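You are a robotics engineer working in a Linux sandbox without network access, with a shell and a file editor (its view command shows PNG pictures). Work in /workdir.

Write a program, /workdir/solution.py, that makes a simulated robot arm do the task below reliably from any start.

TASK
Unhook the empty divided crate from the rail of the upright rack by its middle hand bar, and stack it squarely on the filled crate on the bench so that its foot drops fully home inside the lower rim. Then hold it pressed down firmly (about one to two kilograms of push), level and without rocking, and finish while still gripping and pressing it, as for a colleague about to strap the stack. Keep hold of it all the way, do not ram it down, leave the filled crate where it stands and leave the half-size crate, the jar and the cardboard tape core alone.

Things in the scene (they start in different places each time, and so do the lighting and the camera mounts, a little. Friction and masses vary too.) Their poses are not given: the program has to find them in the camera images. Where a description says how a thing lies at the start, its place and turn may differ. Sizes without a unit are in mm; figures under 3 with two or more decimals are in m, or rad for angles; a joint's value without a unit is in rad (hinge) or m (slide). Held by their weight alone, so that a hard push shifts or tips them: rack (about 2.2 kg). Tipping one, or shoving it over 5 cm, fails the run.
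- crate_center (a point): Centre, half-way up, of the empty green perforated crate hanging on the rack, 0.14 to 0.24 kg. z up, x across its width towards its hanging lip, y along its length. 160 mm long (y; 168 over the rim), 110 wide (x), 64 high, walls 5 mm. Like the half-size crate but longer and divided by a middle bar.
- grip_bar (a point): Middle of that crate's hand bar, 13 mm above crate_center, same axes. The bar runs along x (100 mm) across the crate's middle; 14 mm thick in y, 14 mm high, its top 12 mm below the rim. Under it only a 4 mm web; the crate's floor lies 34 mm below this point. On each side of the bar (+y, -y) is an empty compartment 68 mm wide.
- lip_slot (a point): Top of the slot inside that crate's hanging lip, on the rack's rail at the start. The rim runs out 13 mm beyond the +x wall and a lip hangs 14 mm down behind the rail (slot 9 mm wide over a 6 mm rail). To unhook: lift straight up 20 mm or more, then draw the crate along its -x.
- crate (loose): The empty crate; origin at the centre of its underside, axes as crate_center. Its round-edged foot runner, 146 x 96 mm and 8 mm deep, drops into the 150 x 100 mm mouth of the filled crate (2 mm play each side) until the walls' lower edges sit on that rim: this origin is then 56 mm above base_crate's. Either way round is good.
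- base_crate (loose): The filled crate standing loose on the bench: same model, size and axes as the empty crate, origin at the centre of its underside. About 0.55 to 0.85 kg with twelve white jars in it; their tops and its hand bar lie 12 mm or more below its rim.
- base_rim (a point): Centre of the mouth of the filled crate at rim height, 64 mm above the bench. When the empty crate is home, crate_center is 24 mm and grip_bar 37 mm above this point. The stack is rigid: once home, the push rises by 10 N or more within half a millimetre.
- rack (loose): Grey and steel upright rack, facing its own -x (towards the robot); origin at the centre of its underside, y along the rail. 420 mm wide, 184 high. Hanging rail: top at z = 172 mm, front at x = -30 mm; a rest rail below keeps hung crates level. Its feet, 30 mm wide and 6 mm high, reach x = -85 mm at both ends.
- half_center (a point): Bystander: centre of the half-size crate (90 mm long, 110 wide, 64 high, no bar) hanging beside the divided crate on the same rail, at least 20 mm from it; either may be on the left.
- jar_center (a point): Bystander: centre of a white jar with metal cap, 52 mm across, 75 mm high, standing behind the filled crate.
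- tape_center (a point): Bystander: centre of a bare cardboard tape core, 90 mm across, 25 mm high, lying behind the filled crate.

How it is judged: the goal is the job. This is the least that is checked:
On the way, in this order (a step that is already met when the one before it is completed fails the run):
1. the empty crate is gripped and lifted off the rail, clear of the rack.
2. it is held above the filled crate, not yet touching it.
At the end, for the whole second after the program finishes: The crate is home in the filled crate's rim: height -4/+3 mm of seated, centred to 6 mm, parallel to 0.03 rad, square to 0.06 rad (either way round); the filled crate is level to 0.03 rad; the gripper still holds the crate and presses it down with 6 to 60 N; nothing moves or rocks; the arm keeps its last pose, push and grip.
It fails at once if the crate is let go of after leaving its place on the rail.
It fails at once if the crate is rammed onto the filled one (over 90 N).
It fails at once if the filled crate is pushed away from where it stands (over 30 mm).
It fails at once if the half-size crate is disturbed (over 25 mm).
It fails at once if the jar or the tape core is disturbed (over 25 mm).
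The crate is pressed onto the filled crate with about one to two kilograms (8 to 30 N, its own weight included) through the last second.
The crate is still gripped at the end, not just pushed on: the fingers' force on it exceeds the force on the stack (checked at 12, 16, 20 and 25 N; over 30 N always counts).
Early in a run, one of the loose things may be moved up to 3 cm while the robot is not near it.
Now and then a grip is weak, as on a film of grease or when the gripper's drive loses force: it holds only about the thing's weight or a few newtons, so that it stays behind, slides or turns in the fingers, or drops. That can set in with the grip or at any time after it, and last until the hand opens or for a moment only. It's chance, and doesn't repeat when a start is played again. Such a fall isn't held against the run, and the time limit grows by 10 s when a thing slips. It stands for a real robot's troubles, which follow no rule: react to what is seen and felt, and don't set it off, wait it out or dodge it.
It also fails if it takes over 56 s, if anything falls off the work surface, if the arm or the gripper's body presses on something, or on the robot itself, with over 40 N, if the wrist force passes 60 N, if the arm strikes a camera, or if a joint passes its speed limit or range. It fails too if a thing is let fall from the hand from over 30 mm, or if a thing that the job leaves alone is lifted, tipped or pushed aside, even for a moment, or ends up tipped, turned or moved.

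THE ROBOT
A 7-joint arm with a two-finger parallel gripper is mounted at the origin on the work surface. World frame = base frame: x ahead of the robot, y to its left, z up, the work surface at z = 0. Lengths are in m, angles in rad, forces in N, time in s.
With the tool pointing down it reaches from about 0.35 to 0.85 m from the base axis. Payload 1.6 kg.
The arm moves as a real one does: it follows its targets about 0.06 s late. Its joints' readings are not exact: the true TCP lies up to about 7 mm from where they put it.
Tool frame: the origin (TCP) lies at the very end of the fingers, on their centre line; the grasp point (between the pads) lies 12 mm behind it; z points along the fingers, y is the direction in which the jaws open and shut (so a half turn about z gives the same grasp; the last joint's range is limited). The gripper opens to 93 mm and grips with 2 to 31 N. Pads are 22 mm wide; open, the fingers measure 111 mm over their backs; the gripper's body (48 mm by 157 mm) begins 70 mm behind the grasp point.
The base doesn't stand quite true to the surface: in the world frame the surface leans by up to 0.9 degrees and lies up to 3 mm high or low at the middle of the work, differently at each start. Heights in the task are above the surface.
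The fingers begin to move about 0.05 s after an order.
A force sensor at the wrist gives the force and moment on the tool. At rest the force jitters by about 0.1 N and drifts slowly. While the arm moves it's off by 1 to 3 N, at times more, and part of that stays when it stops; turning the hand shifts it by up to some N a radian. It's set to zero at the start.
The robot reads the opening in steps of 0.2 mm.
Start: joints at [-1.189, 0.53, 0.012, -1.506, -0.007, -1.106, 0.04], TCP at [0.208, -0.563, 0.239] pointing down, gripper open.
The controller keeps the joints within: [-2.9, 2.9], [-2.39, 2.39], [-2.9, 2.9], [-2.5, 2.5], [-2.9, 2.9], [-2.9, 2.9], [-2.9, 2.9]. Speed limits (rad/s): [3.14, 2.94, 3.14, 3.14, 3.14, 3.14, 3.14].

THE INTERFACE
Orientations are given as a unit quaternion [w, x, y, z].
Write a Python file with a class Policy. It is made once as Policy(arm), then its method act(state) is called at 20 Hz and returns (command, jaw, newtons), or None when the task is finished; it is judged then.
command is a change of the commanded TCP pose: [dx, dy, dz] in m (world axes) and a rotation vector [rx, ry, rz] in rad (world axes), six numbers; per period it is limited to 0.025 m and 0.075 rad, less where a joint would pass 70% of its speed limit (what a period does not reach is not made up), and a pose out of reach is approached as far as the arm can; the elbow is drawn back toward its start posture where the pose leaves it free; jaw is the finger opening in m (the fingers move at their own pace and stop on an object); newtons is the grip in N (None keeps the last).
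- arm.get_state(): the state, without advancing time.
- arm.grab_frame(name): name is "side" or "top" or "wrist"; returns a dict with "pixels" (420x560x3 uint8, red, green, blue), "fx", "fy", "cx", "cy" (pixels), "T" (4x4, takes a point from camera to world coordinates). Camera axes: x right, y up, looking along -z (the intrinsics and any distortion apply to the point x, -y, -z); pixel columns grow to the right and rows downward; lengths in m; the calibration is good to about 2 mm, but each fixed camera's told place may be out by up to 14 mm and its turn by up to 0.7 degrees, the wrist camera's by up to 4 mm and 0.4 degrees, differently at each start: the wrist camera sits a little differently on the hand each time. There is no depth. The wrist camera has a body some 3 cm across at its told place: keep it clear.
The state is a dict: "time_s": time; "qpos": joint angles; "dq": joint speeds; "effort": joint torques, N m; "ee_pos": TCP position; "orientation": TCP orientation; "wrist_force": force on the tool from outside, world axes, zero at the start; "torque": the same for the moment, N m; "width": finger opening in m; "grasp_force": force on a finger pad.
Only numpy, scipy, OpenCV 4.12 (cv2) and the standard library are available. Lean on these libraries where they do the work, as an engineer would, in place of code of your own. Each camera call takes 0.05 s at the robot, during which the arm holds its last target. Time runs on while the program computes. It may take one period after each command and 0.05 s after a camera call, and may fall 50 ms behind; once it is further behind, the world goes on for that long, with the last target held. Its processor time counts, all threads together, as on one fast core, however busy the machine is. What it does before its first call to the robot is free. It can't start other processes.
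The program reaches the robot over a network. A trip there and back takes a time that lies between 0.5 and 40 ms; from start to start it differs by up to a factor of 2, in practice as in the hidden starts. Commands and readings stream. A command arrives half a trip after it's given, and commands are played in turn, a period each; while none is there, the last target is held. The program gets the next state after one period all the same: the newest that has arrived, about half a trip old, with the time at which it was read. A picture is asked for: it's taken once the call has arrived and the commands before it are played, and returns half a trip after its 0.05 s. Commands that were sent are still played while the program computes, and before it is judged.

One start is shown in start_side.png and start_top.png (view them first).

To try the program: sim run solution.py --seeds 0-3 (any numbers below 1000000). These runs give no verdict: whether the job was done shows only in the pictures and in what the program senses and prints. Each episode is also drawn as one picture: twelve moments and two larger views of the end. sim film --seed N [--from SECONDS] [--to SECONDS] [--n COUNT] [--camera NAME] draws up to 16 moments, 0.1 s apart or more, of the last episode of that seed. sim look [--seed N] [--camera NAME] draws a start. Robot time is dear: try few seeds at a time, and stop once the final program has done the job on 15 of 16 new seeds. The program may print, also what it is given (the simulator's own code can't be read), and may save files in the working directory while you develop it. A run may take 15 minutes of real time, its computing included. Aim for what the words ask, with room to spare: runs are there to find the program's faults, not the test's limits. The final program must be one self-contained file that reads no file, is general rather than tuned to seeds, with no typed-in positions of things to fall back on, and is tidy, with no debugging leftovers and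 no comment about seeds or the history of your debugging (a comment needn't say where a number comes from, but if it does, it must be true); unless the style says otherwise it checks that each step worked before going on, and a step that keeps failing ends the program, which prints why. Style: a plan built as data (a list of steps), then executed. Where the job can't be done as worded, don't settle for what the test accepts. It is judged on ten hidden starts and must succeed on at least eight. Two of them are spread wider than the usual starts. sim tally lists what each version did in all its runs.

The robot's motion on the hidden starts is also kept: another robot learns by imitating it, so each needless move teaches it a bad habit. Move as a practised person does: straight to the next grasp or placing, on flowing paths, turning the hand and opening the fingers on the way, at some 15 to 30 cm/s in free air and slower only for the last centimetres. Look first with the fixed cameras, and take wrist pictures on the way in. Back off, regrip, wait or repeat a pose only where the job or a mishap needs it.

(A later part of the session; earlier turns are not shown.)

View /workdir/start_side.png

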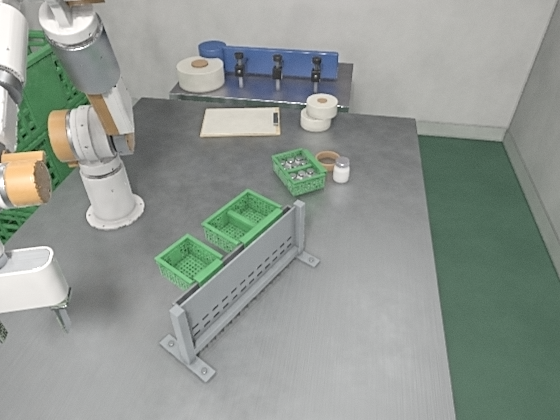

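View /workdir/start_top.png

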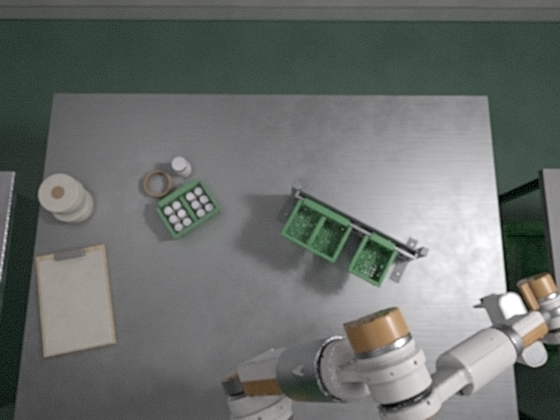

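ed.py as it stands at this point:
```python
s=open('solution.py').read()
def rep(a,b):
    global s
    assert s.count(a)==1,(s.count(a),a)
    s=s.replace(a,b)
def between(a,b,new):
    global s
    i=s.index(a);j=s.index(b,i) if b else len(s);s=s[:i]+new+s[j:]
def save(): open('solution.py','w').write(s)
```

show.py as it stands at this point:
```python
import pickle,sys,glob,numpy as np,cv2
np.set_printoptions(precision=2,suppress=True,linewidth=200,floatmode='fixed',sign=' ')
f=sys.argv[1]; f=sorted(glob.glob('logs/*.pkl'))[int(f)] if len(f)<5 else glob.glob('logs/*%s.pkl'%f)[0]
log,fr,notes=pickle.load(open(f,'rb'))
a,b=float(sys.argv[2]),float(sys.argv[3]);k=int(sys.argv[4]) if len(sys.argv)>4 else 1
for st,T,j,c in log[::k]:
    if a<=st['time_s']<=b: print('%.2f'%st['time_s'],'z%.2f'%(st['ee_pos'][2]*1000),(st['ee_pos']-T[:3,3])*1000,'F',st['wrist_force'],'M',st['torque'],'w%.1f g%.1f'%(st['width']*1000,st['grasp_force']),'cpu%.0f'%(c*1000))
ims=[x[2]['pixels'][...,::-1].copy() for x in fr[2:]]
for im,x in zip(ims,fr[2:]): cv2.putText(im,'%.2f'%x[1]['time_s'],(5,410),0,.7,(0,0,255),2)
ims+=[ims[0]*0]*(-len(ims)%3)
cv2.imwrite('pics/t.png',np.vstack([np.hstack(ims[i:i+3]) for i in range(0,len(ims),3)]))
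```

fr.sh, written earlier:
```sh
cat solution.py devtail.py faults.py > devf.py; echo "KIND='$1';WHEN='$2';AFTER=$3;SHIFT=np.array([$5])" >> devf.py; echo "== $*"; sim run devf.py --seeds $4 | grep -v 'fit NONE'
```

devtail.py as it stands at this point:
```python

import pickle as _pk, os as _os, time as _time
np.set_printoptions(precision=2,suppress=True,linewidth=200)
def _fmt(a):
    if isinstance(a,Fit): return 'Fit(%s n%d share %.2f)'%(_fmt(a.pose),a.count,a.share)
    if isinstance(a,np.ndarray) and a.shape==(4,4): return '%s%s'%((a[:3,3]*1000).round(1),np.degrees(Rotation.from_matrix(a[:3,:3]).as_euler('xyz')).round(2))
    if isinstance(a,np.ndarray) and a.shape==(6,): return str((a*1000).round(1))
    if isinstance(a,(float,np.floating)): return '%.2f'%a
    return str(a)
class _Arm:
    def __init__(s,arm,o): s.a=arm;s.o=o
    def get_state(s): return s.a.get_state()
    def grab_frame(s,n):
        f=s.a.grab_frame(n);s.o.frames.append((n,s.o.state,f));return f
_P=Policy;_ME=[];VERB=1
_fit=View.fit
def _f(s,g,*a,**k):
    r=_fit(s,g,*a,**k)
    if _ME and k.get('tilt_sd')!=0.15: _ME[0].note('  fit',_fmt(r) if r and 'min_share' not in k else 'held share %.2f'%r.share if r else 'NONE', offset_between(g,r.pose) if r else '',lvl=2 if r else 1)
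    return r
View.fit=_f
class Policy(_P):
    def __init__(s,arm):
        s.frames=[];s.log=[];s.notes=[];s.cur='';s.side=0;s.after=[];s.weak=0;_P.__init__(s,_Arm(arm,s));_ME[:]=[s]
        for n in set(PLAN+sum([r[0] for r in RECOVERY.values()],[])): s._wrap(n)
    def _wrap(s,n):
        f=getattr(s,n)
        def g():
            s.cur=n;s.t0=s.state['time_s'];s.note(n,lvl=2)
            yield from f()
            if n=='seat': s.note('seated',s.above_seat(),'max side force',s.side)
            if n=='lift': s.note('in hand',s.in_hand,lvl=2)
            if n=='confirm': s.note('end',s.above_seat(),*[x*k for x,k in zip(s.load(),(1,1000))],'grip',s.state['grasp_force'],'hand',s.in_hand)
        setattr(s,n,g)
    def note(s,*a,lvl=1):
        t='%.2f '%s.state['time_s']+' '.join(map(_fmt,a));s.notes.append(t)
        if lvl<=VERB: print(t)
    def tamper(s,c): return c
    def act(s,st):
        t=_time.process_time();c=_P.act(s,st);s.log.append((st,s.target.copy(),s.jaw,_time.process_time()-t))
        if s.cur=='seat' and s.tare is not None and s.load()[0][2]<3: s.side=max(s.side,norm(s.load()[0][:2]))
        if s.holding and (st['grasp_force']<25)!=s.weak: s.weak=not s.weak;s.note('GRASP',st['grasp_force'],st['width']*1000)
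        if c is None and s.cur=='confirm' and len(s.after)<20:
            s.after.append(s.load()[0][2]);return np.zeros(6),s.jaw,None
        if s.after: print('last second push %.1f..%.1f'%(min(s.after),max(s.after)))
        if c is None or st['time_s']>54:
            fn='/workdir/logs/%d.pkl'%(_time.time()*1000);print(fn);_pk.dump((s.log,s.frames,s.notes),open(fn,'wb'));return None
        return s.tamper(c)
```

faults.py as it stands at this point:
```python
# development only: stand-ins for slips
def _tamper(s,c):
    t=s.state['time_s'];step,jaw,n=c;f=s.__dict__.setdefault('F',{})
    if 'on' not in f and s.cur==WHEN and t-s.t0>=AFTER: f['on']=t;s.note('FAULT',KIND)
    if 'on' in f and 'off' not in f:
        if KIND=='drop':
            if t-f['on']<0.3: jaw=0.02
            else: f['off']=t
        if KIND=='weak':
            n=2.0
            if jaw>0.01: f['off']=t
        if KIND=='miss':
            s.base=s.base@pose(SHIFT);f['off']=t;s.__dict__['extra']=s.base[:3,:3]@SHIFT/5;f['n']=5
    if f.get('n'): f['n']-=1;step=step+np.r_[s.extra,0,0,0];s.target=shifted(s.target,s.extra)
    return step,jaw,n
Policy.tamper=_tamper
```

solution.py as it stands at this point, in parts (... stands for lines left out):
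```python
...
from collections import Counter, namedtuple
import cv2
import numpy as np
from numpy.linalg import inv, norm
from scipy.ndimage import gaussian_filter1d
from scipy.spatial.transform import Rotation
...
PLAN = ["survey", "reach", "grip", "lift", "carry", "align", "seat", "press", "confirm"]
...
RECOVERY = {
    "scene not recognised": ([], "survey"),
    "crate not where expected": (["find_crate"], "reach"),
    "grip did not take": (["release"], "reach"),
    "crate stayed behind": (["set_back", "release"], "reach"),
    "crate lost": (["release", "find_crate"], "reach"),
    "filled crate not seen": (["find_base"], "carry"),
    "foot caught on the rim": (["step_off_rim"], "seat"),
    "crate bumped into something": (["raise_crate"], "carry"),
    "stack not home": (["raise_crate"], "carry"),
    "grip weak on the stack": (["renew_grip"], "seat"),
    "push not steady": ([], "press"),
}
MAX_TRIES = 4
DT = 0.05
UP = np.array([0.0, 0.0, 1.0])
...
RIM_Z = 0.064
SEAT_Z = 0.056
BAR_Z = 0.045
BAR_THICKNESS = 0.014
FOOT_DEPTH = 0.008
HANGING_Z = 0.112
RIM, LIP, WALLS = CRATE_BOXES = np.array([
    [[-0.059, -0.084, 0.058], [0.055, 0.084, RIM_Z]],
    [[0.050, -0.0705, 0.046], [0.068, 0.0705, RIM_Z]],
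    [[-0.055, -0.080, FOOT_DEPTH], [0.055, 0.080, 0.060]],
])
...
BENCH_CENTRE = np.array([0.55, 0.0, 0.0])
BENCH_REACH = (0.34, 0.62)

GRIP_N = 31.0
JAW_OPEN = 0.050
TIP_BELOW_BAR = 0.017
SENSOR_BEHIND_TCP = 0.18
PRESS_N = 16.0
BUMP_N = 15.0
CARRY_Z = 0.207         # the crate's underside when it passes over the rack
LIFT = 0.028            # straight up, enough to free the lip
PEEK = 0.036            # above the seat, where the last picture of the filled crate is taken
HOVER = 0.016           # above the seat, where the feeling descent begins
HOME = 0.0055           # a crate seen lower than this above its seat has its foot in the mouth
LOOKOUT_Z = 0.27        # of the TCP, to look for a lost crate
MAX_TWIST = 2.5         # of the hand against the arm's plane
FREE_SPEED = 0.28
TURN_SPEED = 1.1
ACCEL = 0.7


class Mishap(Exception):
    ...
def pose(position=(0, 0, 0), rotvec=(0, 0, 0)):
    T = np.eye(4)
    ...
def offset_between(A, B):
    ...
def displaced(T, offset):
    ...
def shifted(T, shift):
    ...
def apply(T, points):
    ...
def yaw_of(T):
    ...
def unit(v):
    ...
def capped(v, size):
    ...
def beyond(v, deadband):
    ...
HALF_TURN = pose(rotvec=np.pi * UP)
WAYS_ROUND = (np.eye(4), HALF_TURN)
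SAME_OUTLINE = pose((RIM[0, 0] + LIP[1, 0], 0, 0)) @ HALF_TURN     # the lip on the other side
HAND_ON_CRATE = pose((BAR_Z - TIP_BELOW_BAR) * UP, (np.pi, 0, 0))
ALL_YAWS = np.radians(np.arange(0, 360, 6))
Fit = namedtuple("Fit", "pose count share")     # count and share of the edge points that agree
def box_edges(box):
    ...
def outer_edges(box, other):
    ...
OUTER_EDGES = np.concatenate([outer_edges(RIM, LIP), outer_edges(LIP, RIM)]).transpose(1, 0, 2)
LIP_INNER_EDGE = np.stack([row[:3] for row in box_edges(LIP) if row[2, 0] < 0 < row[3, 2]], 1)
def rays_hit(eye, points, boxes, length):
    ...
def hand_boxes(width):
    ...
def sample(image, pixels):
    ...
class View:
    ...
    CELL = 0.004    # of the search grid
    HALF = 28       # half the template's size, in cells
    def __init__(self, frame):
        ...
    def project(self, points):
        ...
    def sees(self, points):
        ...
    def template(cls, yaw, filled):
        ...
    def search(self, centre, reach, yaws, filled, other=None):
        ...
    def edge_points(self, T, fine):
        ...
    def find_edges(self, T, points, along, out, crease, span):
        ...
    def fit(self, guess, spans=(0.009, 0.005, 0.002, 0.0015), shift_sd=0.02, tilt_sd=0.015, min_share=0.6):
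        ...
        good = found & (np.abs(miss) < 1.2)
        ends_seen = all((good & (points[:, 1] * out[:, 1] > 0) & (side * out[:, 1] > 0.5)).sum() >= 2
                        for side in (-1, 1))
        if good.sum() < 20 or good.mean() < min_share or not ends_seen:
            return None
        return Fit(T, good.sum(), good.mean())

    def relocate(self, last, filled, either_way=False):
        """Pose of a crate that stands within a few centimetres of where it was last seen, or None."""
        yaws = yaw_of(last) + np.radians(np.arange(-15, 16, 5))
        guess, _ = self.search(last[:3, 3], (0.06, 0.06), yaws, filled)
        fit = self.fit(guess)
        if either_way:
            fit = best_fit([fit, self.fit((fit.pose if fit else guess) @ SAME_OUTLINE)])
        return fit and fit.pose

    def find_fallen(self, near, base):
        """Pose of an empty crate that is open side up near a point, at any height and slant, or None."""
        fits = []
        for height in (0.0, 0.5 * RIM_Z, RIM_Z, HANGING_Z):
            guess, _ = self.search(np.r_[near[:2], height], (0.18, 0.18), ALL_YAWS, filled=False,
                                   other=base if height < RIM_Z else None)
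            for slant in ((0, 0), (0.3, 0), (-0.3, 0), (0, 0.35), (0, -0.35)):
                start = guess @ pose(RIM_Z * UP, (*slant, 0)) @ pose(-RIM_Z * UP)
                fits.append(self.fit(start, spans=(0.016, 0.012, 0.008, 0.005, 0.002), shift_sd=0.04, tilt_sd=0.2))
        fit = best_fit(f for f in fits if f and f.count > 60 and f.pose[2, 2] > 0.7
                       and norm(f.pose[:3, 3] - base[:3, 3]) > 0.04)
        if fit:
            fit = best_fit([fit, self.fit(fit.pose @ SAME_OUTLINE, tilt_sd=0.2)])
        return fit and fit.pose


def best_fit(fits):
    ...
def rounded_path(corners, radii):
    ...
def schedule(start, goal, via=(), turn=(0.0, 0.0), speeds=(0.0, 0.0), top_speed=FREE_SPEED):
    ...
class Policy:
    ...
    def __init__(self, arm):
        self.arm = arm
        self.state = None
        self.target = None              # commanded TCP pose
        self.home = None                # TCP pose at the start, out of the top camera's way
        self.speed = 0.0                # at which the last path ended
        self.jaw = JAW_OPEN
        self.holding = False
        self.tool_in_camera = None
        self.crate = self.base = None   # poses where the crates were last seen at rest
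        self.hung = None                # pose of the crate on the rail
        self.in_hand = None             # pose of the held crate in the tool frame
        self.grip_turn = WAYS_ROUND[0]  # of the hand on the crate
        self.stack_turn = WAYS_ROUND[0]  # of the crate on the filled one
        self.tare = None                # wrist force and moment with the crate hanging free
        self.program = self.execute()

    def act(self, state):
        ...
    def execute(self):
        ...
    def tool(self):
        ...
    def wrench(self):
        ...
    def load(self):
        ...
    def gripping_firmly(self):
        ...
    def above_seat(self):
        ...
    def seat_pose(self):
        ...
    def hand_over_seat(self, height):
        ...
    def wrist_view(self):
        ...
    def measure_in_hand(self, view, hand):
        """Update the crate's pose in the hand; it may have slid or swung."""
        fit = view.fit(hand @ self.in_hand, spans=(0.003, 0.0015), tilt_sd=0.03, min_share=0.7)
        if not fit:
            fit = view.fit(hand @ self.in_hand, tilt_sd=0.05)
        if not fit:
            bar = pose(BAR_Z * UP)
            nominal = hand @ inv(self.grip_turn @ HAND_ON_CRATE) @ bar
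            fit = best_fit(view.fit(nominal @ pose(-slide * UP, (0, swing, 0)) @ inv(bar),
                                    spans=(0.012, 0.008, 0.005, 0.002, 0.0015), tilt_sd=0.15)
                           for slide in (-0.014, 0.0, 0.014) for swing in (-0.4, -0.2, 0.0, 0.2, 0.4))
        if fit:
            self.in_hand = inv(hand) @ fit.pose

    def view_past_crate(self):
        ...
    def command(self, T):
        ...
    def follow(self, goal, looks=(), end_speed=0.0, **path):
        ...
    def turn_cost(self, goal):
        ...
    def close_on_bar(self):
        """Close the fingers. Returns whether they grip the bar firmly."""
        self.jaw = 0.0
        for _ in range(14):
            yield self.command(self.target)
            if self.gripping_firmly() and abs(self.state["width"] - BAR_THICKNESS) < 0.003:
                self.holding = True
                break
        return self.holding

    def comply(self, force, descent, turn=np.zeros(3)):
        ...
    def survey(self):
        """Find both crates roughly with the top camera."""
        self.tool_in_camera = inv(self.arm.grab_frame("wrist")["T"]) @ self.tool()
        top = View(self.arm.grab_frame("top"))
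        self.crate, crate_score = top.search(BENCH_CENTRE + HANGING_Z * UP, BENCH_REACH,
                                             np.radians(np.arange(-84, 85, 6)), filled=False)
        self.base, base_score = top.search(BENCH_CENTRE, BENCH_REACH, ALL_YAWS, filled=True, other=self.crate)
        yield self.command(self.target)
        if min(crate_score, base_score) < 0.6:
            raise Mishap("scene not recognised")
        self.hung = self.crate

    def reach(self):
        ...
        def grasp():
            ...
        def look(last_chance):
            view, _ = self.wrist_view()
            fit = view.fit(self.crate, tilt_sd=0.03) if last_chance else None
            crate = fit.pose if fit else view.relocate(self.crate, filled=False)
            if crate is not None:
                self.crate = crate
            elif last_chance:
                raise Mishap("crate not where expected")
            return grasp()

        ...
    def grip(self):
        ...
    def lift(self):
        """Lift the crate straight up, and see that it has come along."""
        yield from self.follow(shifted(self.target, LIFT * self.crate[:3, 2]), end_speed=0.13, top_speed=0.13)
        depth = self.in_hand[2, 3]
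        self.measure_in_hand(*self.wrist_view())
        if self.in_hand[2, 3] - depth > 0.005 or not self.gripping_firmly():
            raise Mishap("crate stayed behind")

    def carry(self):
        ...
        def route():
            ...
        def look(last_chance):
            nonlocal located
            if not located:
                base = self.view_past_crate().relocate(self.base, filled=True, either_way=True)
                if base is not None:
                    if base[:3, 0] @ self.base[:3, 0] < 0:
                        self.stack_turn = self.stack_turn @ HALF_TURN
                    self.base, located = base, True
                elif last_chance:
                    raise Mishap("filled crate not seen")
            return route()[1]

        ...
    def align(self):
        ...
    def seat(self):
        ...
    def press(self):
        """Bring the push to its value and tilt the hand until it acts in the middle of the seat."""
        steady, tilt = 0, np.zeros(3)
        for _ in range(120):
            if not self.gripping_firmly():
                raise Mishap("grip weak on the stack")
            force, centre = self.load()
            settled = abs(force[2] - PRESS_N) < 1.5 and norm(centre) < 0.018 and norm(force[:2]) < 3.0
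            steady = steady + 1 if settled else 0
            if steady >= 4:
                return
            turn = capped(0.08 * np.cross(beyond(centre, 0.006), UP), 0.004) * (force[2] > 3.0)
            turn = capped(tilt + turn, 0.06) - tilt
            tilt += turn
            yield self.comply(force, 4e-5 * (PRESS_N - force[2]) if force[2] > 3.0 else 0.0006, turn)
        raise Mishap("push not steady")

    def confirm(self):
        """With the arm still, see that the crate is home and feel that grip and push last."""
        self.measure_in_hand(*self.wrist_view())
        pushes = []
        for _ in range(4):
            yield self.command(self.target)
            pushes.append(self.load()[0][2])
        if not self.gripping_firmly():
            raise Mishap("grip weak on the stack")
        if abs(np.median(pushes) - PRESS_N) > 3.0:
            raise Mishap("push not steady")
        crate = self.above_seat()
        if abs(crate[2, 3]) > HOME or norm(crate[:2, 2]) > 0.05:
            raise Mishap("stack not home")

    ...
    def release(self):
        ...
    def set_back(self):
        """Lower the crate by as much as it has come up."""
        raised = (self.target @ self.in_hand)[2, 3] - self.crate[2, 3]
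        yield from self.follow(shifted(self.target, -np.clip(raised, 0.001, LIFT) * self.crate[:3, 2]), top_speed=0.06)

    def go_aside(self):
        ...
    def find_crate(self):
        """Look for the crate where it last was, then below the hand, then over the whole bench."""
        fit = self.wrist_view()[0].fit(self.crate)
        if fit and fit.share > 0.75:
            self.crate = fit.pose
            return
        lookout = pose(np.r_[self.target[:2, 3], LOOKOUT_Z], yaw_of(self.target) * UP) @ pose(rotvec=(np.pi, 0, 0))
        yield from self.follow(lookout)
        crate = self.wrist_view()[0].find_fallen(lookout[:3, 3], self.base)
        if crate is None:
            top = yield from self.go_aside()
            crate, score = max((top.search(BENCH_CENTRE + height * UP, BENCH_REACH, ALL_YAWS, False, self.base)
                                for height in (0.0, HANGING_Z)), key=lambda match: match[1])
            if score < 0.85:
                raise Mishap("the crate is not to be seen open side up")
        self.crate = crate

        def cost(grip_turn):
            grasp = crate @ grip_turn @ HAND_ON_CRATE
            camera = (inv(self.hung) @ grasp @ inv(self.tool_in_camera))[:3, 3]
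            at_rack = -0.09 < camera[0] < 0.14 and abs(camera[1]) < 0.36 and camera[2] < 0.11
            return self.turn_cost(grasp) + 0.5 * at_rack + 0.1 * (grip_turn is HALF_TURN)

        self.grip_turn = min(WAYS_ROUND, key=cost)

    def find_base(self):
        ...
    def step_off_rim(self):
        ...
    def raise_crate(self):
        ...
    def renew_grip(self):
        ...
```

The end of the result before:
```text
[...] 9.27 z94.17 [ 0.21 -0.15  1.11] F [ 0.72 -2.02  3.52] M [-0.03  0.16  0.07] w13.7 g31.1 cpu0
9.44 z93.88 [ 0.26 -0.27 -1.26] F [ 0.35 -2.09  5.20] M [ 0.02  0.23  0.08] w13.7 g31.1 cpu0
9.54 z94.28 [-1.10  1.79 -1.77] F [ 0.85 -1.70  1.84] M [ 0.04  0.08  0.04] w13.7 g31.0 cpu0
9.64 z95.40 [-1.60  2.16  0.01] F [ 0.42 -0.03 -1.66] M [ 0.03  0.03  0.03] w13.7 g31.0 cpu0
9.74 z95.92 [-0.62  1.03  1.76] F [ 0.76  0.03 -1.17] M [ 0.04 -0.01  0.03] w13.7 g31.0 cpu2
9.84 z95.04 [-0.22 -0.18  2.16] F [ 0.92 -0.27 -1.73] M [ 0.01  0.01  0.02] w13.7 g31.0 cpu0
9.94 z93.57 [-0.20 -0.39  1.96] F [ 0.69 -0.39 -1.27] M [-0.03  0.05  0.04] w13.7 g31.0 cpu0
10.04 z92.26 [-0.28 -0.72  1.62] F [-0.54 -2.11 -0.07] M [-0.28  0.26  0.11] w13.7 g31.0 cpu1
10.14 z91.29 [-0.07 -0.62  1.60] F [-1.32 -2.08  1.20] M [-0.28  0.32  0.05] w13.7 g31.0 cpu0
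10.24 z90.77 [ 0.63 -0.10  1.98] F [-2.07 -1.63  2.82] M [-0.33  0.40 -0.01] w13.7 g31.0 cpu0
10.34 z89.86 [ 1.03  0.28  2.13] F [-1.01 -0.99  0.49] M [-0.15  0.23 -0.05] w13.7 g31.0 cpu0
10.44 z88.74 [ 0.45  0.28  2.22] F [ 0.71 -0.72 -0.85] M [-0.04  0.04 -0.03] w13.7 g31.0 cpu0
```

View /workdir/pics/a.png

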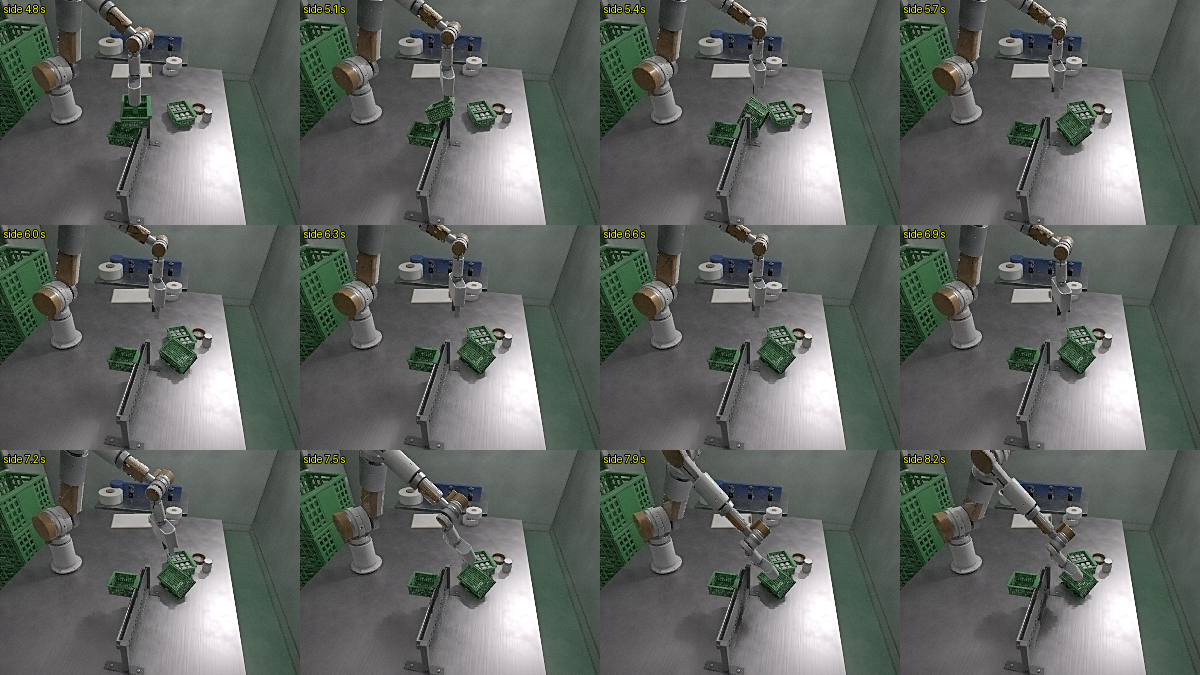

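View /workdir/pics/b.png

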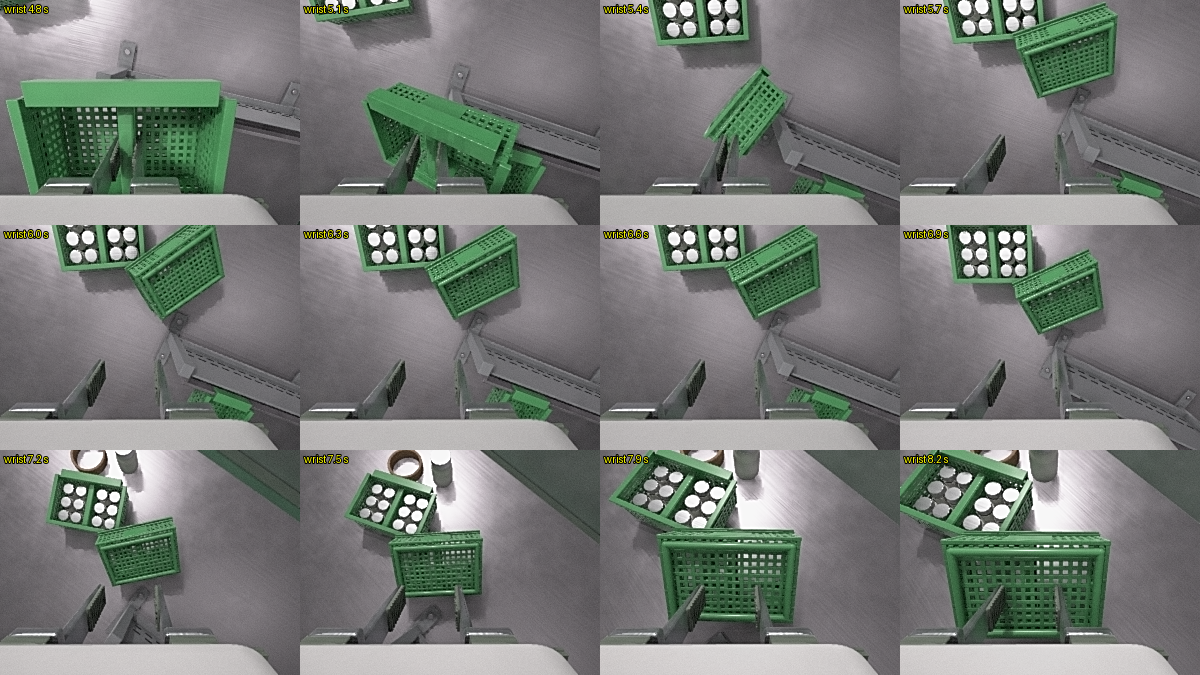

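```bash
cd /workdir; python3 - <<'E'
from ed import *
rep('PRESS_N = 16.0','PRESS_N = 17.0')
rep('''    def relocate(''','''    def shows_bar(self, T):
        """Whether the smooth hand bar lies where a crate at T has it, rather than a perforated floor or wall."""
        x, y = np.meshgrid(np.arange(-0.036, 0.037, 0.002), (-0.004, -0.002, 0.002, 0.004))
        points = apply(T, np.stack([x, y, np.full(x.shape, BAR_Z + BAR_THICKNESS / 2)], -1))
        brightness = sample(self.bright, self.project(points))
        seen = self.sees(points.reshape(-1, 3)).reshape(x.shape)
        pairs = seen[:, 2:] & seen[:, :-2]
        self.rough = np.abs(brightness[:, 2:] - brightness[:, :-2])[pairs].mean() / brightness[seen].mean() if pairs.any() else 9
        return self.rough < 0.09

    def relocate(''')
rep("        return fit and fit.pose\n\n\ndef best","        return fit.pose if fit and self.shows_bar(fit.pose) else None\n\n\ndef best")
rep('''        fit = view.fit(hand @ self.in_hand, spans=(0.003, 0.0015), tilt_sd=0.03, min_share=0.7)
        if not fit:
            fit = view.fit(hand @ self.in_hand, tilt_sd=0.05)
''','''        fit = (view.fit(hand @ self.in_hand, spans=(0.003, 0.0015), tilt_sd=0.03, min_share=0.7)
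               or view.fit(hand @ self.in_hand, tilt_sd=0.05))
        if not fit and norm(self.crate[:3, 3] - hand[:3, 3]) < 0.07:
            fit = view.fit(self.crate, tilt_sd=0.05)
''')
rep('''        yield from self.follow(shifted(self.target, -np.clip(raised, 0.001, LIFT) * self.crate[:3, 2]), top_speed=0.06)
''','''        if raised > 0.006:
            yield from self.follow(shifted(self.target, -min(raised, LIFT) * self.crate[:3, 2]), top_speed=0.06)
''')
rep('''        raised = (self.target @ self.in_hand)''','''        yield self.command(self.target)
        raised = (self.target @ self.in_hand)''')
rep("abs(force[2] - PRESS_N) < 1.5","abs(force[2] - PRESS_N) < 1.3")
rep("for _ in range(4):\n            yield self.command(self.target)\n            pushes","for _ in range(8):\n            yield self.command(self.target)\n            pushes")
rep("        if abs(np.median(pushes) - PRESS_N) > 3.0:\n","        early, late = np.median(np.reshape(pushes, (2, -1)), axis=1)\n        if abs(late - PRESS_N) > 3.0 or abs(late - early) > 1.0:\n")
save()
d=open('devtail.py').read()
d=d.replace("class Policy(_P):","""_sb=View.shows_bar
def _s(s,T):
    r=_sb(s,T)
    if _ME: _ME[0].note('  bar',r,'%.3f'%getattr(s,'rough',0),T)
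    return r
View.shows_bar=_s
class Policy(_P):""")
open('devtail.py','w').write(d)
E
sh fr.sh drop carry 1.6 3-3;  sh fr.sh drop carry 0.75 16-17; sh fr.sh drop align 0 18-18;  sh fr.sh drop carry 2.6 19-19
```

```text
== drop carry 1.6 3-3
seed 3: ran (37.6 s, 1.54 s of it while the program computed)
  peaks (forces smoothed over 0.04 s; joint_speed as a share of its limit): {'wrist_N': 2.98, 'joint_speed': 0.33}
  printed:
    4.79 FAULT drop
    4.89 GRASP 0.00 15.80
    5.2 s, carry: crate lost
    6.02   bar False 0.287 [623.   10.7  18.4][   0.93   33.15 -104.39]
    12.6 s, reach: crate not where expected
    13.84   bar False 0.258 [626.8  14.4  16.5][   2.19   33.13 -103.99]
    20.5 s, reach: crate not where expected
    21.71   bar False 0.266 [626.7  14.4  16.4][   2.17   33.09 -104.  ]
    28.4 s, reach: crate not where expected
    29.60   bar False 0.263 [626.9  14.5  16.7][   2.42   33.19 -103.96]
    36.2 s, reach: crate not where expected
    Giving up at step 'reach': crate not where expected.
    /workdir/logs/1799215564140.pkl
seed 3 drawn, picture: /workdir/pics/film_43_3.png
1 run
== drop carry 0.75 16-17
seed 16: ran (10.0 s, 0.44 s of it while the program computed)
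  peaks (forces smoothed over 0.04 s; joint_speed as a share of its limit): {'wrist_N': 7.21, 'joint_speed': 0.22}
  printed:
    4.19 FAULT drop
    4.29 GRASP 0.00 15.80
    4.7 s, carry: crate lost
    8.5 s, find_crate: the crate is not to be seen open side up
    Giving up at step 'find_crate': the crate is not to be seen open side up.
    /workdir/logs/1799215585057.pkl
seed 17: ran (18.79 s, 0.31 s of it while the program computed)
  peaks (forces smoothed over 0.04 s; joint_speed as a share of its limit): {'wrist_N': 15.72, 'joint_speed': 0.36}
  printed:
    4.40 GRASP 17.43 13.97
    4.5 s, lift: crate stayed behind
    4.7 s, set_back: crate lost
    5.76 GRASP 31.00 13.74
    6.88 FAULT drop
    6.98 GRASP 0.00 16.49
    7.4 s, carry: crate lost
    8.20   bar True 0.068 [350.7 -50.   -1.1][  1.16  -0.06 -14.12]
    10.54 GRASP 31.00 13.74
    15.11 seated [ 0.1 -0.2  1.9][-0.01 -0.02  0.  ] max side force 0.38
    16.48 end [0.4 0.3 1.3][ 1.07 -0.18  0.08] [-1.22  1.27 16.4 ] [ 5.78 -1.5   0.  ] grip 30.99 hand [-1.2 -1.3 28.6][-179.67    0.1     0.13]
    Stacked, and pressing with 16 N.
    last second push 16.4..16.8
    /workdir/logs/1799215612567.pkl
seed 16 drawn, picture: /workdir/pics/film_45_16.png
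seed 17 drawn, picture: /workdir/pics/film_45_17.png
2 run
== drop align 0 18-18
seed 18: ran (13.27 s)
  peaks (forces smoothed over 0.04 s; joint_speed as a share of its limit): {'wrist_N': 24.35, 'joint_speed': 0.24}
  printed:
    3.88 GRASP 6.51 13.97
    4.0 s, lift: crate stayed behind
    4.2 s, set_back: crate lost
    5.26 GRASP 31.01 13.74
    7.92 FAULT drop
    8.09 GRASP 0.00 15.80
    8.39 GRASP 31.00 13.74
    9.34 seated [-1.3 -0.1  1.2][-0.08  0.13 -0.13] max side force 1.42
    10.95 end [-1.4 -0.2  1.2][-0.39  0.17 -0.09] [-0.4   0.16 17.2 ] [-6.17 -3.23  0.  ] grip 31.01 hand [-2.9  0.3 39.1][179.67  -0.81   0.28]
    Stacked, and pressing with 17 N.
    last second push 17.2..17.7
    /workdir/logs/1799215652445.pkl
seed 18 drawn, picture: /workdir/pics/film_46_18.png
1 run
== drop carry 2.6 19-19
seed 19: ran (17.9 s, 0.44 s of it while the program computed)
  peaks (forces smoothed over 0.04 s; joint_speed as a share of its limit): {'wrist_N': 14.5, 'joint_speed': 0.24}
  printed:
    6.62 FAULT drop
    6.72 GRASP 0.00 16.26
    7.1 s, align: crate lost
    8.34   bar True 0.020 [682.3 201.4  62.6][ 0.7   2.48 59.3 ]
    10.12 GRASP 30.93 13.74
    14.22 seated [-0.3 -0.1  1.2][-0.03 -0.05 -0.  ] max side force 0.82
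    15.58 end [ 0.9 -0.1  0.9][ 0.02 -1.59 -0.1 ] [-1.06  1.06 16.33] [-1.07  2.51  0.  ] grip 30.83 hand [-0.7 -1.8 24.5][178.78   0.06   0.27]
    Stacked, and pressing with 16 N.
    last second push 13.8..16.5
    /workdir/logs/1799215690488.pkl
seed 19 drawn, picture: /workdir/pics/film_47_19.png
1 run
```

```bash
cd /workdir; python3 show.py 612567 4.0 4.9; python3 show.py 652445 3.5 4.4; python3 show.py 690488 14.8 17 2; python3 show.py 585057 0 0
```

View /workdir/pics/t.png

```text
4.00 z143.75 [-0.56 -0.80 -0.09] F [ 0.08 -0.27 -0.68] M [ 0.01 -0.01 -0.00] w49.9 g0.0 cpu0
4.05 z143.69 [-0.85 -0.72 -0.14] F [-0.13 -0.38 -0.41] M [ 0.00  0.02 -0.00] w46.5 g0.0 cpu0
4.10 z144.20 [-0.65 -0.52  0.37] F [-0.46 -0.49 -0.25] M [ 0.00  0.00 -0.01] w35.7 g0.0 cpu0
4.15 z144.76 [-0.20 -0.29  0.93] F [-0.04 -0.23 -0.11] M [ 0.01 -0.00 -0.01] w22.2 g0.0 cpu0
4.20 z145.07 [-0.03 -0.20  0.40] F [-1.00  0.19 -2.05] M [ 0.03  0.09  0.05] w13.7 g31.0 cpu0
4.25 z145.17 [-0.02 -0.14 -1.40] F [ 0.07 -0.51 -1.85] M [-0.02 -0.00  0.05] w13.7 g31.0 cpu0
4.30 z145.34 [-0.02 -0.03 -4.60] F [ 0.22 -0.12 -2.24] M [ 0.02 -0.08  0.04] w13.7 g31.0 cpu0
4.35 z146.15 [-0.04  0.09 -8.55] F [ 1.25  0.04 -2.86] M [ 0.05 -0.22  0.04] w13.7 g31.0 cpu0
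4.40 z148.18 [ -0.22   0.14 -12.20] F [ 0.38  0.05 -2.21] M [ 0.02 -0.07  0.03] w14.0 g17.4 cpu0
4.45 z151.88 [ -0.75   0.03 -14.22] F [-0.40 -0.04 -1.31] M [ 0.08  0.01  0.03] w14.0 g4.8 cpu0
4.50 z157.34 [ -0.67   0.06 -14.49] F [-0.90 -0.60 -0.73] M [ 0.04  0.00  0.03] w14.0 g3.9 cpu0
4.55 z163.91 [-0.23  0.08 -7.92] F [-0.04 -1.11 -0.75] M [ 0.00 -0.01  0.01] w14.0 g3.8 cpu28
4.67 z175.83 [ 2.28  0.40  4.00] F [ 0.23 -0.26  0.91] M [ 0.01 -0.04 -0.01] w1.8 g0.0 cpu1
4.72 z175.84 [ 1.95  0.64  4.01] F [ 0.24 -0.08  0.30] M [ 0.01 -0.01 -0.01] w0.7 g0.0 cpu0
4.77 z174.59 [ 1.14  0.60  2.76] F [-0.02 -0.06 -0.02] M [ 0.02 -0.00 -0.01] w3.9 g0.0 cpu1
4.82 z173.02 [ 0.32  0.14  1.19] F [-0.25 -0.47 -0.12] M [ 0.01  0.00 -0.01] w14.7 g0.0 cpu0
4.87 z171.74 [-0.38 -0.33 -0.09] F [ 0.19 -0.18 -0.10] M [-0.00  0.00 -0.00] w28.2 g0.0 cpu0
3.53 z141.48 [-0.82 -0.53 -0.30] F [ 0.01 -0.26 -0.10] M [ 0.01  0.03  0.01] w47.9 g0.0 cpu0
3.58 z141.88 [-0.81 -0.37  0.10] F [-0.18 -0.28  0.22] M [ 0.00  0.03  0.00] w37.8 g0.0 cpu1
3.63 z142.44 [-0.44 -0.26  0.66] F [-0.03 -0.39  0.30] M [-0.00  0.02 -0.01] w24.5 g0.0 cpu0
3.68 z142.79 [-0.14 -0.20  0.18] F [-1.16 -0.12 -1.42] M [ 0.04  0.22  0.05] w13.7 g31.0 cpu0
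3.73 z142.94 [-0.10 -0.12 -1.58] F [ 0.20 -0.30 -1.50] M [-0.00  0.01  0.05] w13.7 g31.0 cpu0
3.78 z143.14 [ 0.00 -0.04 -4.75] F [ 0.18 -0.50 -1.75] M [-0.00  0.02  0.05] w13.7 g31.0 cpu0
3.83 z143.83 [ 0.11  0.05 -8.81] F [ 0.55 -0.52 -1.76] M [-0.02 -0.09  0.05] w13.7 g31.0 cpu0
3.88 z145.59 [ -0.13   0.12 -12.73] F [ 0.00 -0.48 -1.18] M [-0.09  0.03  0.02] w14.0 g6.5 cpu1
3.93 z149.05 [ -0.35   0.17 -14.99] F [-0.43 -0.14 -0.92] M [ 0.01  0.01  0.05] w14.0 g4.6 cpu0
3.98 z154.28 [ -0.25   0.21 -15.49] F [-0.09 -0.41 -0.88] M [ 0.01  0.02  0.05] w14.0 g4.4 cpu0
4.03 z160.73 [-0.00  0.15 -9.03] F [-0.26  0.13 -0.27] M [ 0.03  0.02  0.04] w14.0 g4.4 cpu40
4.16 z173.85 [ 2.25 -0.35  4.09] F [ 0.77  0.02  0.92] M [-0.00 -0.01  0.00] w2.1 g0.0 cpu0
4.21 z173.90 [ 2.09 -0.10  4.14] F [ 0.52 -0.11 -0.14] M [ 0.00  0.02  0.01] w0.7 g0.0 cpu0
4.26 z172.66 [ 1.43  0.15  2.90] F [ 0.25 -0.33 -0.51] M [ 0.01  0.02  0.01] w2.5 g0.0 cpu0
4.31 z171.12 [ 0.64  0.01  1.36] F [ 0.21 -0.58 -0.19] M [ 0.00  0.02  0.01] w12.6 g0.0 cpu0
4.36 z169.84 [-0.10 -0.18  0.08] F [-0.12 -0.38 -0.18] M [-0.00  0.02  0.01] w25.9 g0.0 cpu0
14.87 z83.78 [ 2.10  1.10  3.32] F [-1.43 -0.80 12.68] M [ 0.08  0.27 -0.05] w13.7 g30.8 cpu0
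14.97 z83.79 [ 2.20  1.16  3.46] F [-1.43 -0.52 13.59] M [ 0.11  0.28 -0.04] w13.7 g30.8 cpu0
15.07 z83.78 [ 2.33  1.21  3.53] F [-1.57 -0.70 13.97] M [ 0.14  0.32 -0.04] w13.7 g30.8 cpu0
15.23 z83.78 [ 2.33  1.23  3.53] F [-1.02 -0.37 13.81] M [ 0.17  0.27 -0.04] w13.7 g30.8 cpu0
15.33 z83.79 [ 2.34  1.22  3.54] F [-1.18  0.09 13.88] M [ 0.22  0.26 -0.04] w13.7 g30.8 cpu0
15.43 z83.79 [ 2.33  1.23  3.54] F [-1.10  0.58 13.98] M [ 0.29  0.25 -0.04] w13.7 g30.8 cpu0
15.53 z83.79 [ 2.34  1.21  3.54] F [-1.15  0.68 14.16] M [ 0.34  0.24 -0.04] w13.7 g30.8 cpu1
15.63 z83.78 [ 2.33  1.23  3.53] F [-1.08  1.16 14.18] M [ 0.39  0.23 -0.04] w13.7 g30.8 cpu0
15.73 z83.78 [ 2.34  1.22  3.53] F [-0.96  1.26 14.34] M [ 0.43  0.22 -0.03] w13.7 g30.8 cpu0
15.83 z83.79 [ 2.34  1.22  3.54] F [-0.78  1.15 13.91] M [ 0.43  0.19 -0.02] w13.7 g30.8 cpu0
15.93 z83.80 [ 2.34  1.22  3.55] F [-0.77  1.12 13.57] M [ 0.43  0.16 -0.04] w13.7 g30.8 cpu0
16.03 z83.79 [ 2.34  1.22  3.55] F [-0.60  1.47 13.10] M [ 0.44  0.12 -0.03] w13.7 g30.8 cpu0
16.13 z83.79 [ 2.33  1.22  3.54] F [-0.26  1.43 12.95] M [ 0.44  0.11 -0.04] w13.7 g30.8 cpu0
16.23 z83.80 [ 2.34  1.21  3.55] F [-0.24  1.30 12.84] M [ 0.44  0.07 -0.04] w13.7 g30.8 cpu0
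16.33 z83.80 [ 2.33  1.21  3.55] F [-0.03  1.34 12.46] M [ 0.44  0.04 -0.04] w13.7 g30.8 cpu0
16.43 z83.80 [ 2.33  1.21  3.56] F [  0.09   1.59  12.11] M [ 0.45  0.03 -0.03] w13.7 g30.8 cpu0
16.53 z83.81 [ 2.34  1.20  3.56] F [  0.28   1.45  11.65] M [ 0.44 -0.00 -0.03] w13.7 g30.8 cpu0
0.00 z238.03 [ 0.00  0.00  0.00] F [ 0.00  0.00  0.00] M [ 0.01 -0.00  0.01] w93.2 g0.0 cpu285
```

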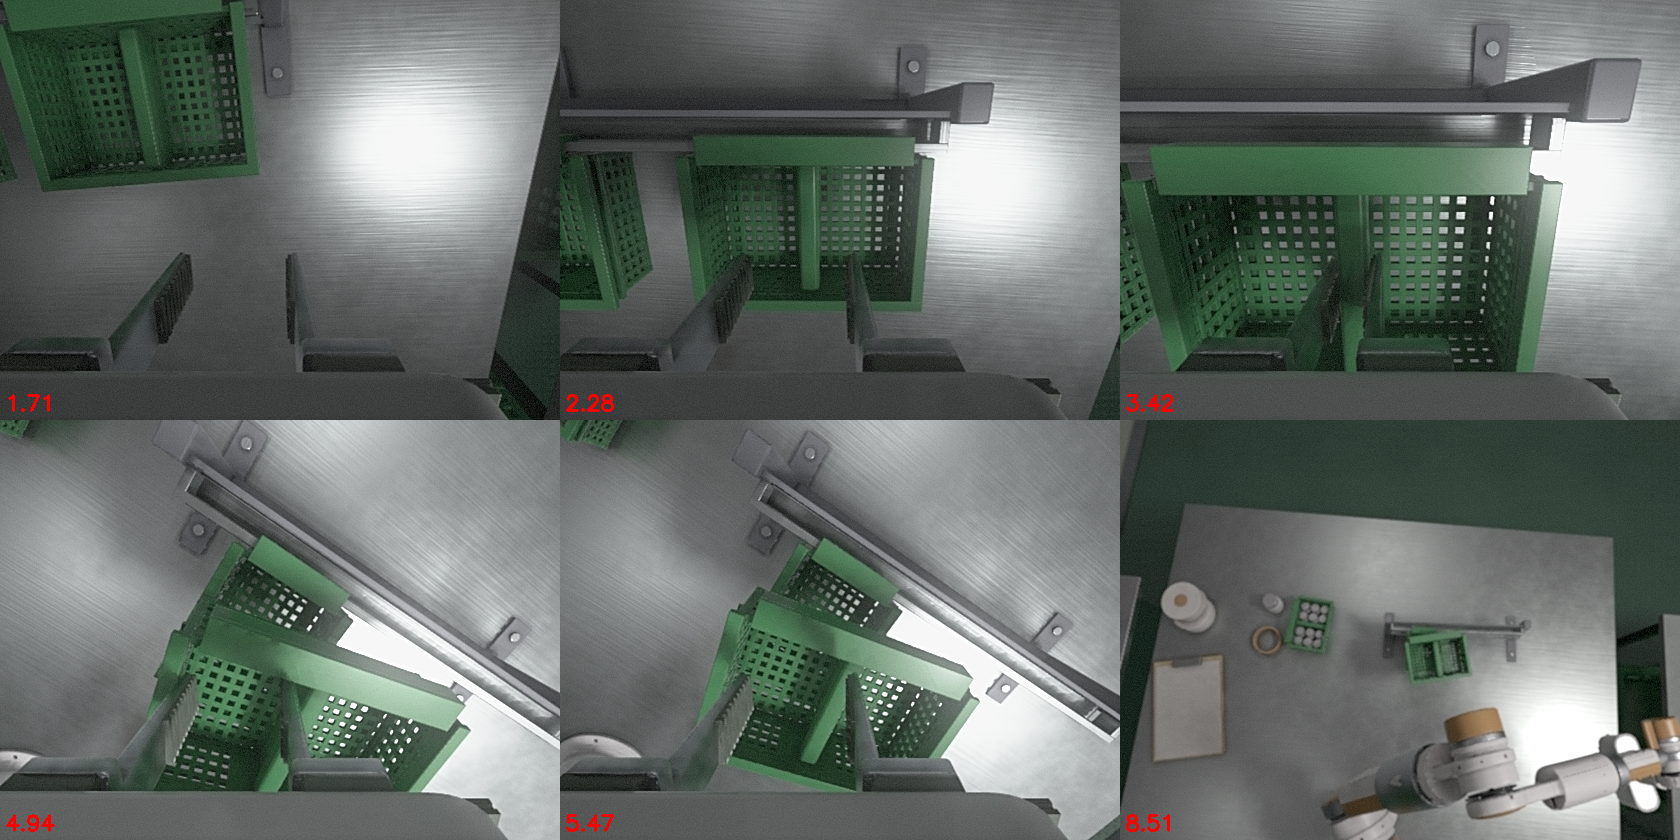

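```bash
cd /workdir; python3 - <<'E'
from ed import *
rep("(0.0, 0.5 * RIM_Z, RIM_Z, HANGING_Z)","(0.0, 0.5 * RIM_Z, RIM_Z, HANGING_Z, HANGING_Z + RIM_Z)")
rep("LOOKOUT_Z = 0.27","LOOKOUT_Z = 0.32")
between("        self.rough =","    def relocate",'''        roughness = np.abs(brightness[:, 2:] - brightness[:, :-2])[pairs]
        return roughness.size < 10 or roughness.mean() < 0.15 * brightness[seen].mean()

''')
rep("        return fit.pose if fit and self.shows_bar(fit.pose) else None\n","        return fit and fit.pose\n")
rep('"""Pose of an empty crate that is open side up near a point, at any height and slant, or None."""','"""Pose of the outline of an empty crate near a point, at any height and some slant, or None."""')
rep('''        crate = self.wrist_view()[0].find_fallen(lookout[:3, 3], self.base)
''','''        view, _ = self.wrist_view()
        crate = view.find_fallen(lookout[:3, 3], self.base)
        if crate is not None and not view.shows_bar(crate):
            raise Mishap("the crate has not landed open side up")
''')
rep("        self.crate = crate\n\n        def cost","        self.crate, self.fallen = crate, True\n\n        def cost")
rep("        self.holding = False\n","        self.holding = False\n        self.fallen = False             # whether the crate has been dropped\n")
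rep('''            elif last_chance:
                raise Mishap("crate not where expected")
''','''            if last_chance and crate is None:
                raise Mishap("crate not where expected")
            if last_chance and self.fallen and not view.shows_bar(crate):
                raise Mishap("the crate has not landed open side up")
''')
between('''        yield from self.follow(shifted(self.target, LIFT * self.crate''','    def carry','''        firm = True
        for command in self.follow(shifted(self.target, LIFT * self.crate[:3, 2]), end_speed=0.13, top_speed=0.13):
            yield command
            firm = self.gripping_firmly()
            if not firm:
                break
        depth = self.in_hand[2, 3]
        self.measure_in_hand(*self.wrist_view())
        if not firm or self.in_hand[2, 3] - depth > 0.005:
            raise Mishap("crate stayed behind")

''')
save()
f=open('faults.py').read()
f=f.replace("        if KIND=='miss':","""        if KIND=='base': s.base=shifted(s.base,SHIFT);f['off']=t
        if KIND=='both': s.base=shifted(s.base,SHIFT);s.crate=shifted(s.crate,SHIFT);f['off']=t
        if KIND=='miss':""")
open('faults.py','w').write(f)
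E
sh fr.sh drop carry 0.75 16-16;  sh fr.sh both survey 0 20-20 0.03,0.02,0; sh fr.sh both survey 0 21-21 -0.035,-0.01,0; sh fr.sh base survey 0 22-22 -0.05,0.15,0; sh fr.sh weak lift 0.1 23-23; sh fr.sh drop carry 2.0 24-24
```

```text
== drop carry 0.75 16-16
seed 16: ran (16.17 s, 0.3 s of it while the program computed)
  peaks (forces smoothed over 0.04 s; joint_speed as a share of its limit): {'wrist_N': 14.93, 'joint_speed': 0.22}
  printed:
    4.19 FAULT drop
    4.29 GRASP 0.00 15.80
    4.7 s, carry: crate lost
    5.72   bar True 0.000 [ 444.  -144.7  175.9][ 3.43 -5.68 13.96]
    6.85   bar True 0.000 [ 445.4 -144.5  177.4][ 3.81 -6.03 13.65]
    7.72 GRASP 31.00 13.74
    12.56 seated [-0.1  0.   1.3][-0.01 -0.04  0.  ] max side force 0.64
    13.84 end [ 1.1 -1.2  1. ][-0.17 -0.87  0.12] [-1.21 -0.35 16.83] [-5.5   4.36  0.  ] grip 31.00 hand [-0.1 -1.1 28.4][-179.82    0.11   -0.07]
    Stacked, and pressing with 17 N.
    last second push 16.6..17.0
    /workdir/logs/1799215784522.pkl
seed 16 drawn, picture: /workdir/pics/film_48_16.png
1 run
== both survey 0 20-20 0.03,0.02,0
seed 20: ran (12.82 s)
  peaks (forces smoothed over 0.04 s; joint_speed as a share of its limit): {'wrist_N': 15.36, 'joint_speed': 0.25}
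  printed:
    0.00 FAULT both
    8.66 seated [-0.2 -0.1  0.3][-0.   -0.03 -0.  ] max side force 0.51
    10.49 end [-0.  -0.4  0.3][-0.17 -0.06 -0.08] [-0.7  -0.25 16.04] [-5.5  -3.07  0.  ] grip 30.99 hand [-0.8 -0.4 28.6][-179.8    -0.09    0.06]
    Stacked, and pressing with 16 N.
    last second push 16.0..16.4
    /workdir/logs/1799215808368.pkl
seed 20 drawn, picture: /workdir/pics/film_49_20.png
1 run
== both survey 0 21-21 -0.035,-0.01,0
seed 21: ran (12.42 s, 0.05 s of it while the program computed)
  peaks (forces smoothed over 0.04 s; joint_speed as a share of its limit): {'wrist_N': 17.26, 'joint_speed': 0.31}
  printed:
    0.00 FAULT both
    8.72 seated [0.1 0.2 1.4][-0.   -0.01 -0.  ] max side force 0.56
    10.10 end [-0.  -0.2  1.4][-0.46 -0.06 -0.04] [-1.75 -0.62 16.84] [-6.22  5.26  0.  ] grip 31.00 hand [-0.6 -0.  29. ][179.87  -0.34   0.02]
    Stacked, and pressing with 17 N.
    last second push 16.3..16.8
    /workdir/logs/1799215831872.pkl
seed 21 drawn, picture: /workdir/pics/film_50_21.png
1 run
== base survey 0 22-22 -0.05,0.15,0
seed 22: ran (19.94 s, 0.06 s of it while the program computed)
  peaks (forces smoothed over 0.04 s; joint_speed as a share of its limit): {'wrist_N': 14.64, 'joint_speed': 0.28}
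  printed:
    0.00 FAULT base
    6.1 s, carry: filled crate not seen
    16.36 seated [-0.  -0.3  0.9][-0.02 -0.05  0.  ] max side force 0.64
    17.62 end [ 1.9 -0.7  0.7][-0.26 -1.04 -0.02] [-1.71 -0.36 16.56] [-0.19  2.92  0.  ] grip 30.99 hand [-0.6  0.  29. ][179.97  -0.    -0.03]
    Stacked, and pressing with 17 N.
    last second push 16.1..16.7
    /workdir/logs/1799215866575.pkl
seed 22 drawn, picture: /workdir/pics/film_51_22.png
1 run
== weak lift 0.1 23-23
seed 23: ran (15.05 s, 0.06 s of it while the program computed)
  peaks (forces smoothed over 0.04 s; joint_speed as a share of its limit): {'wrist_N': 15.5, 'joint_speed': 0.21}
  printed:
    4.85 FAULT weak
    4.9 s, lift: crate stayed behind
    4.90 GRASP 2.00 13.97
    5.90 GRASP 31.00 13.74
    11.34 seated [0.2 0.1 2.6][ 0.01 -0.02  0.  ] max side force 0.48
    12.72 end [1.1 1.8 1.5][ 1.45 -0.71  0.13] [-0.81  0.69 16.44] [ 2.83 -3.98  0.  ] grip 30.98 hand [ 0.5 -0.2 28.2][-179.41    0.05   -0.06]
    Stacked, and pressing with 16 N.
    last second push 16.3..16.7
    /workdir/logs/1799215894692.pkl
seed 23 drawn, picture: /workdir/pics/film_52_23.png
1 run
== drop carry 2.0 24-24
seed 24: ran (8.45 s, 0.47 s of it while the program computed)
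  peaks (forces smoothed over 0.04 s; joint_speed as a share of its limit): {'wrist_N': 3.1, 'joint_speed': 0.26}
  printed:
    5.17 FAULT drop
    5.27 GRASP 0.00 16.26
    5.8 s, carry: crate lost
    6.77   bar False 0.000 [679.1 107.5  96.1][ 10.04  -0.6  -29.89]
    6.8 s, find_crate: the crate has not landed open side up
    Giving up at step 'find_crate': the crate has not landed open side up.
    /workdir/logs/1799215914113.pkl
seed 24 drawn, picture: /workdir/pics/film_53_24.png
1 run
```

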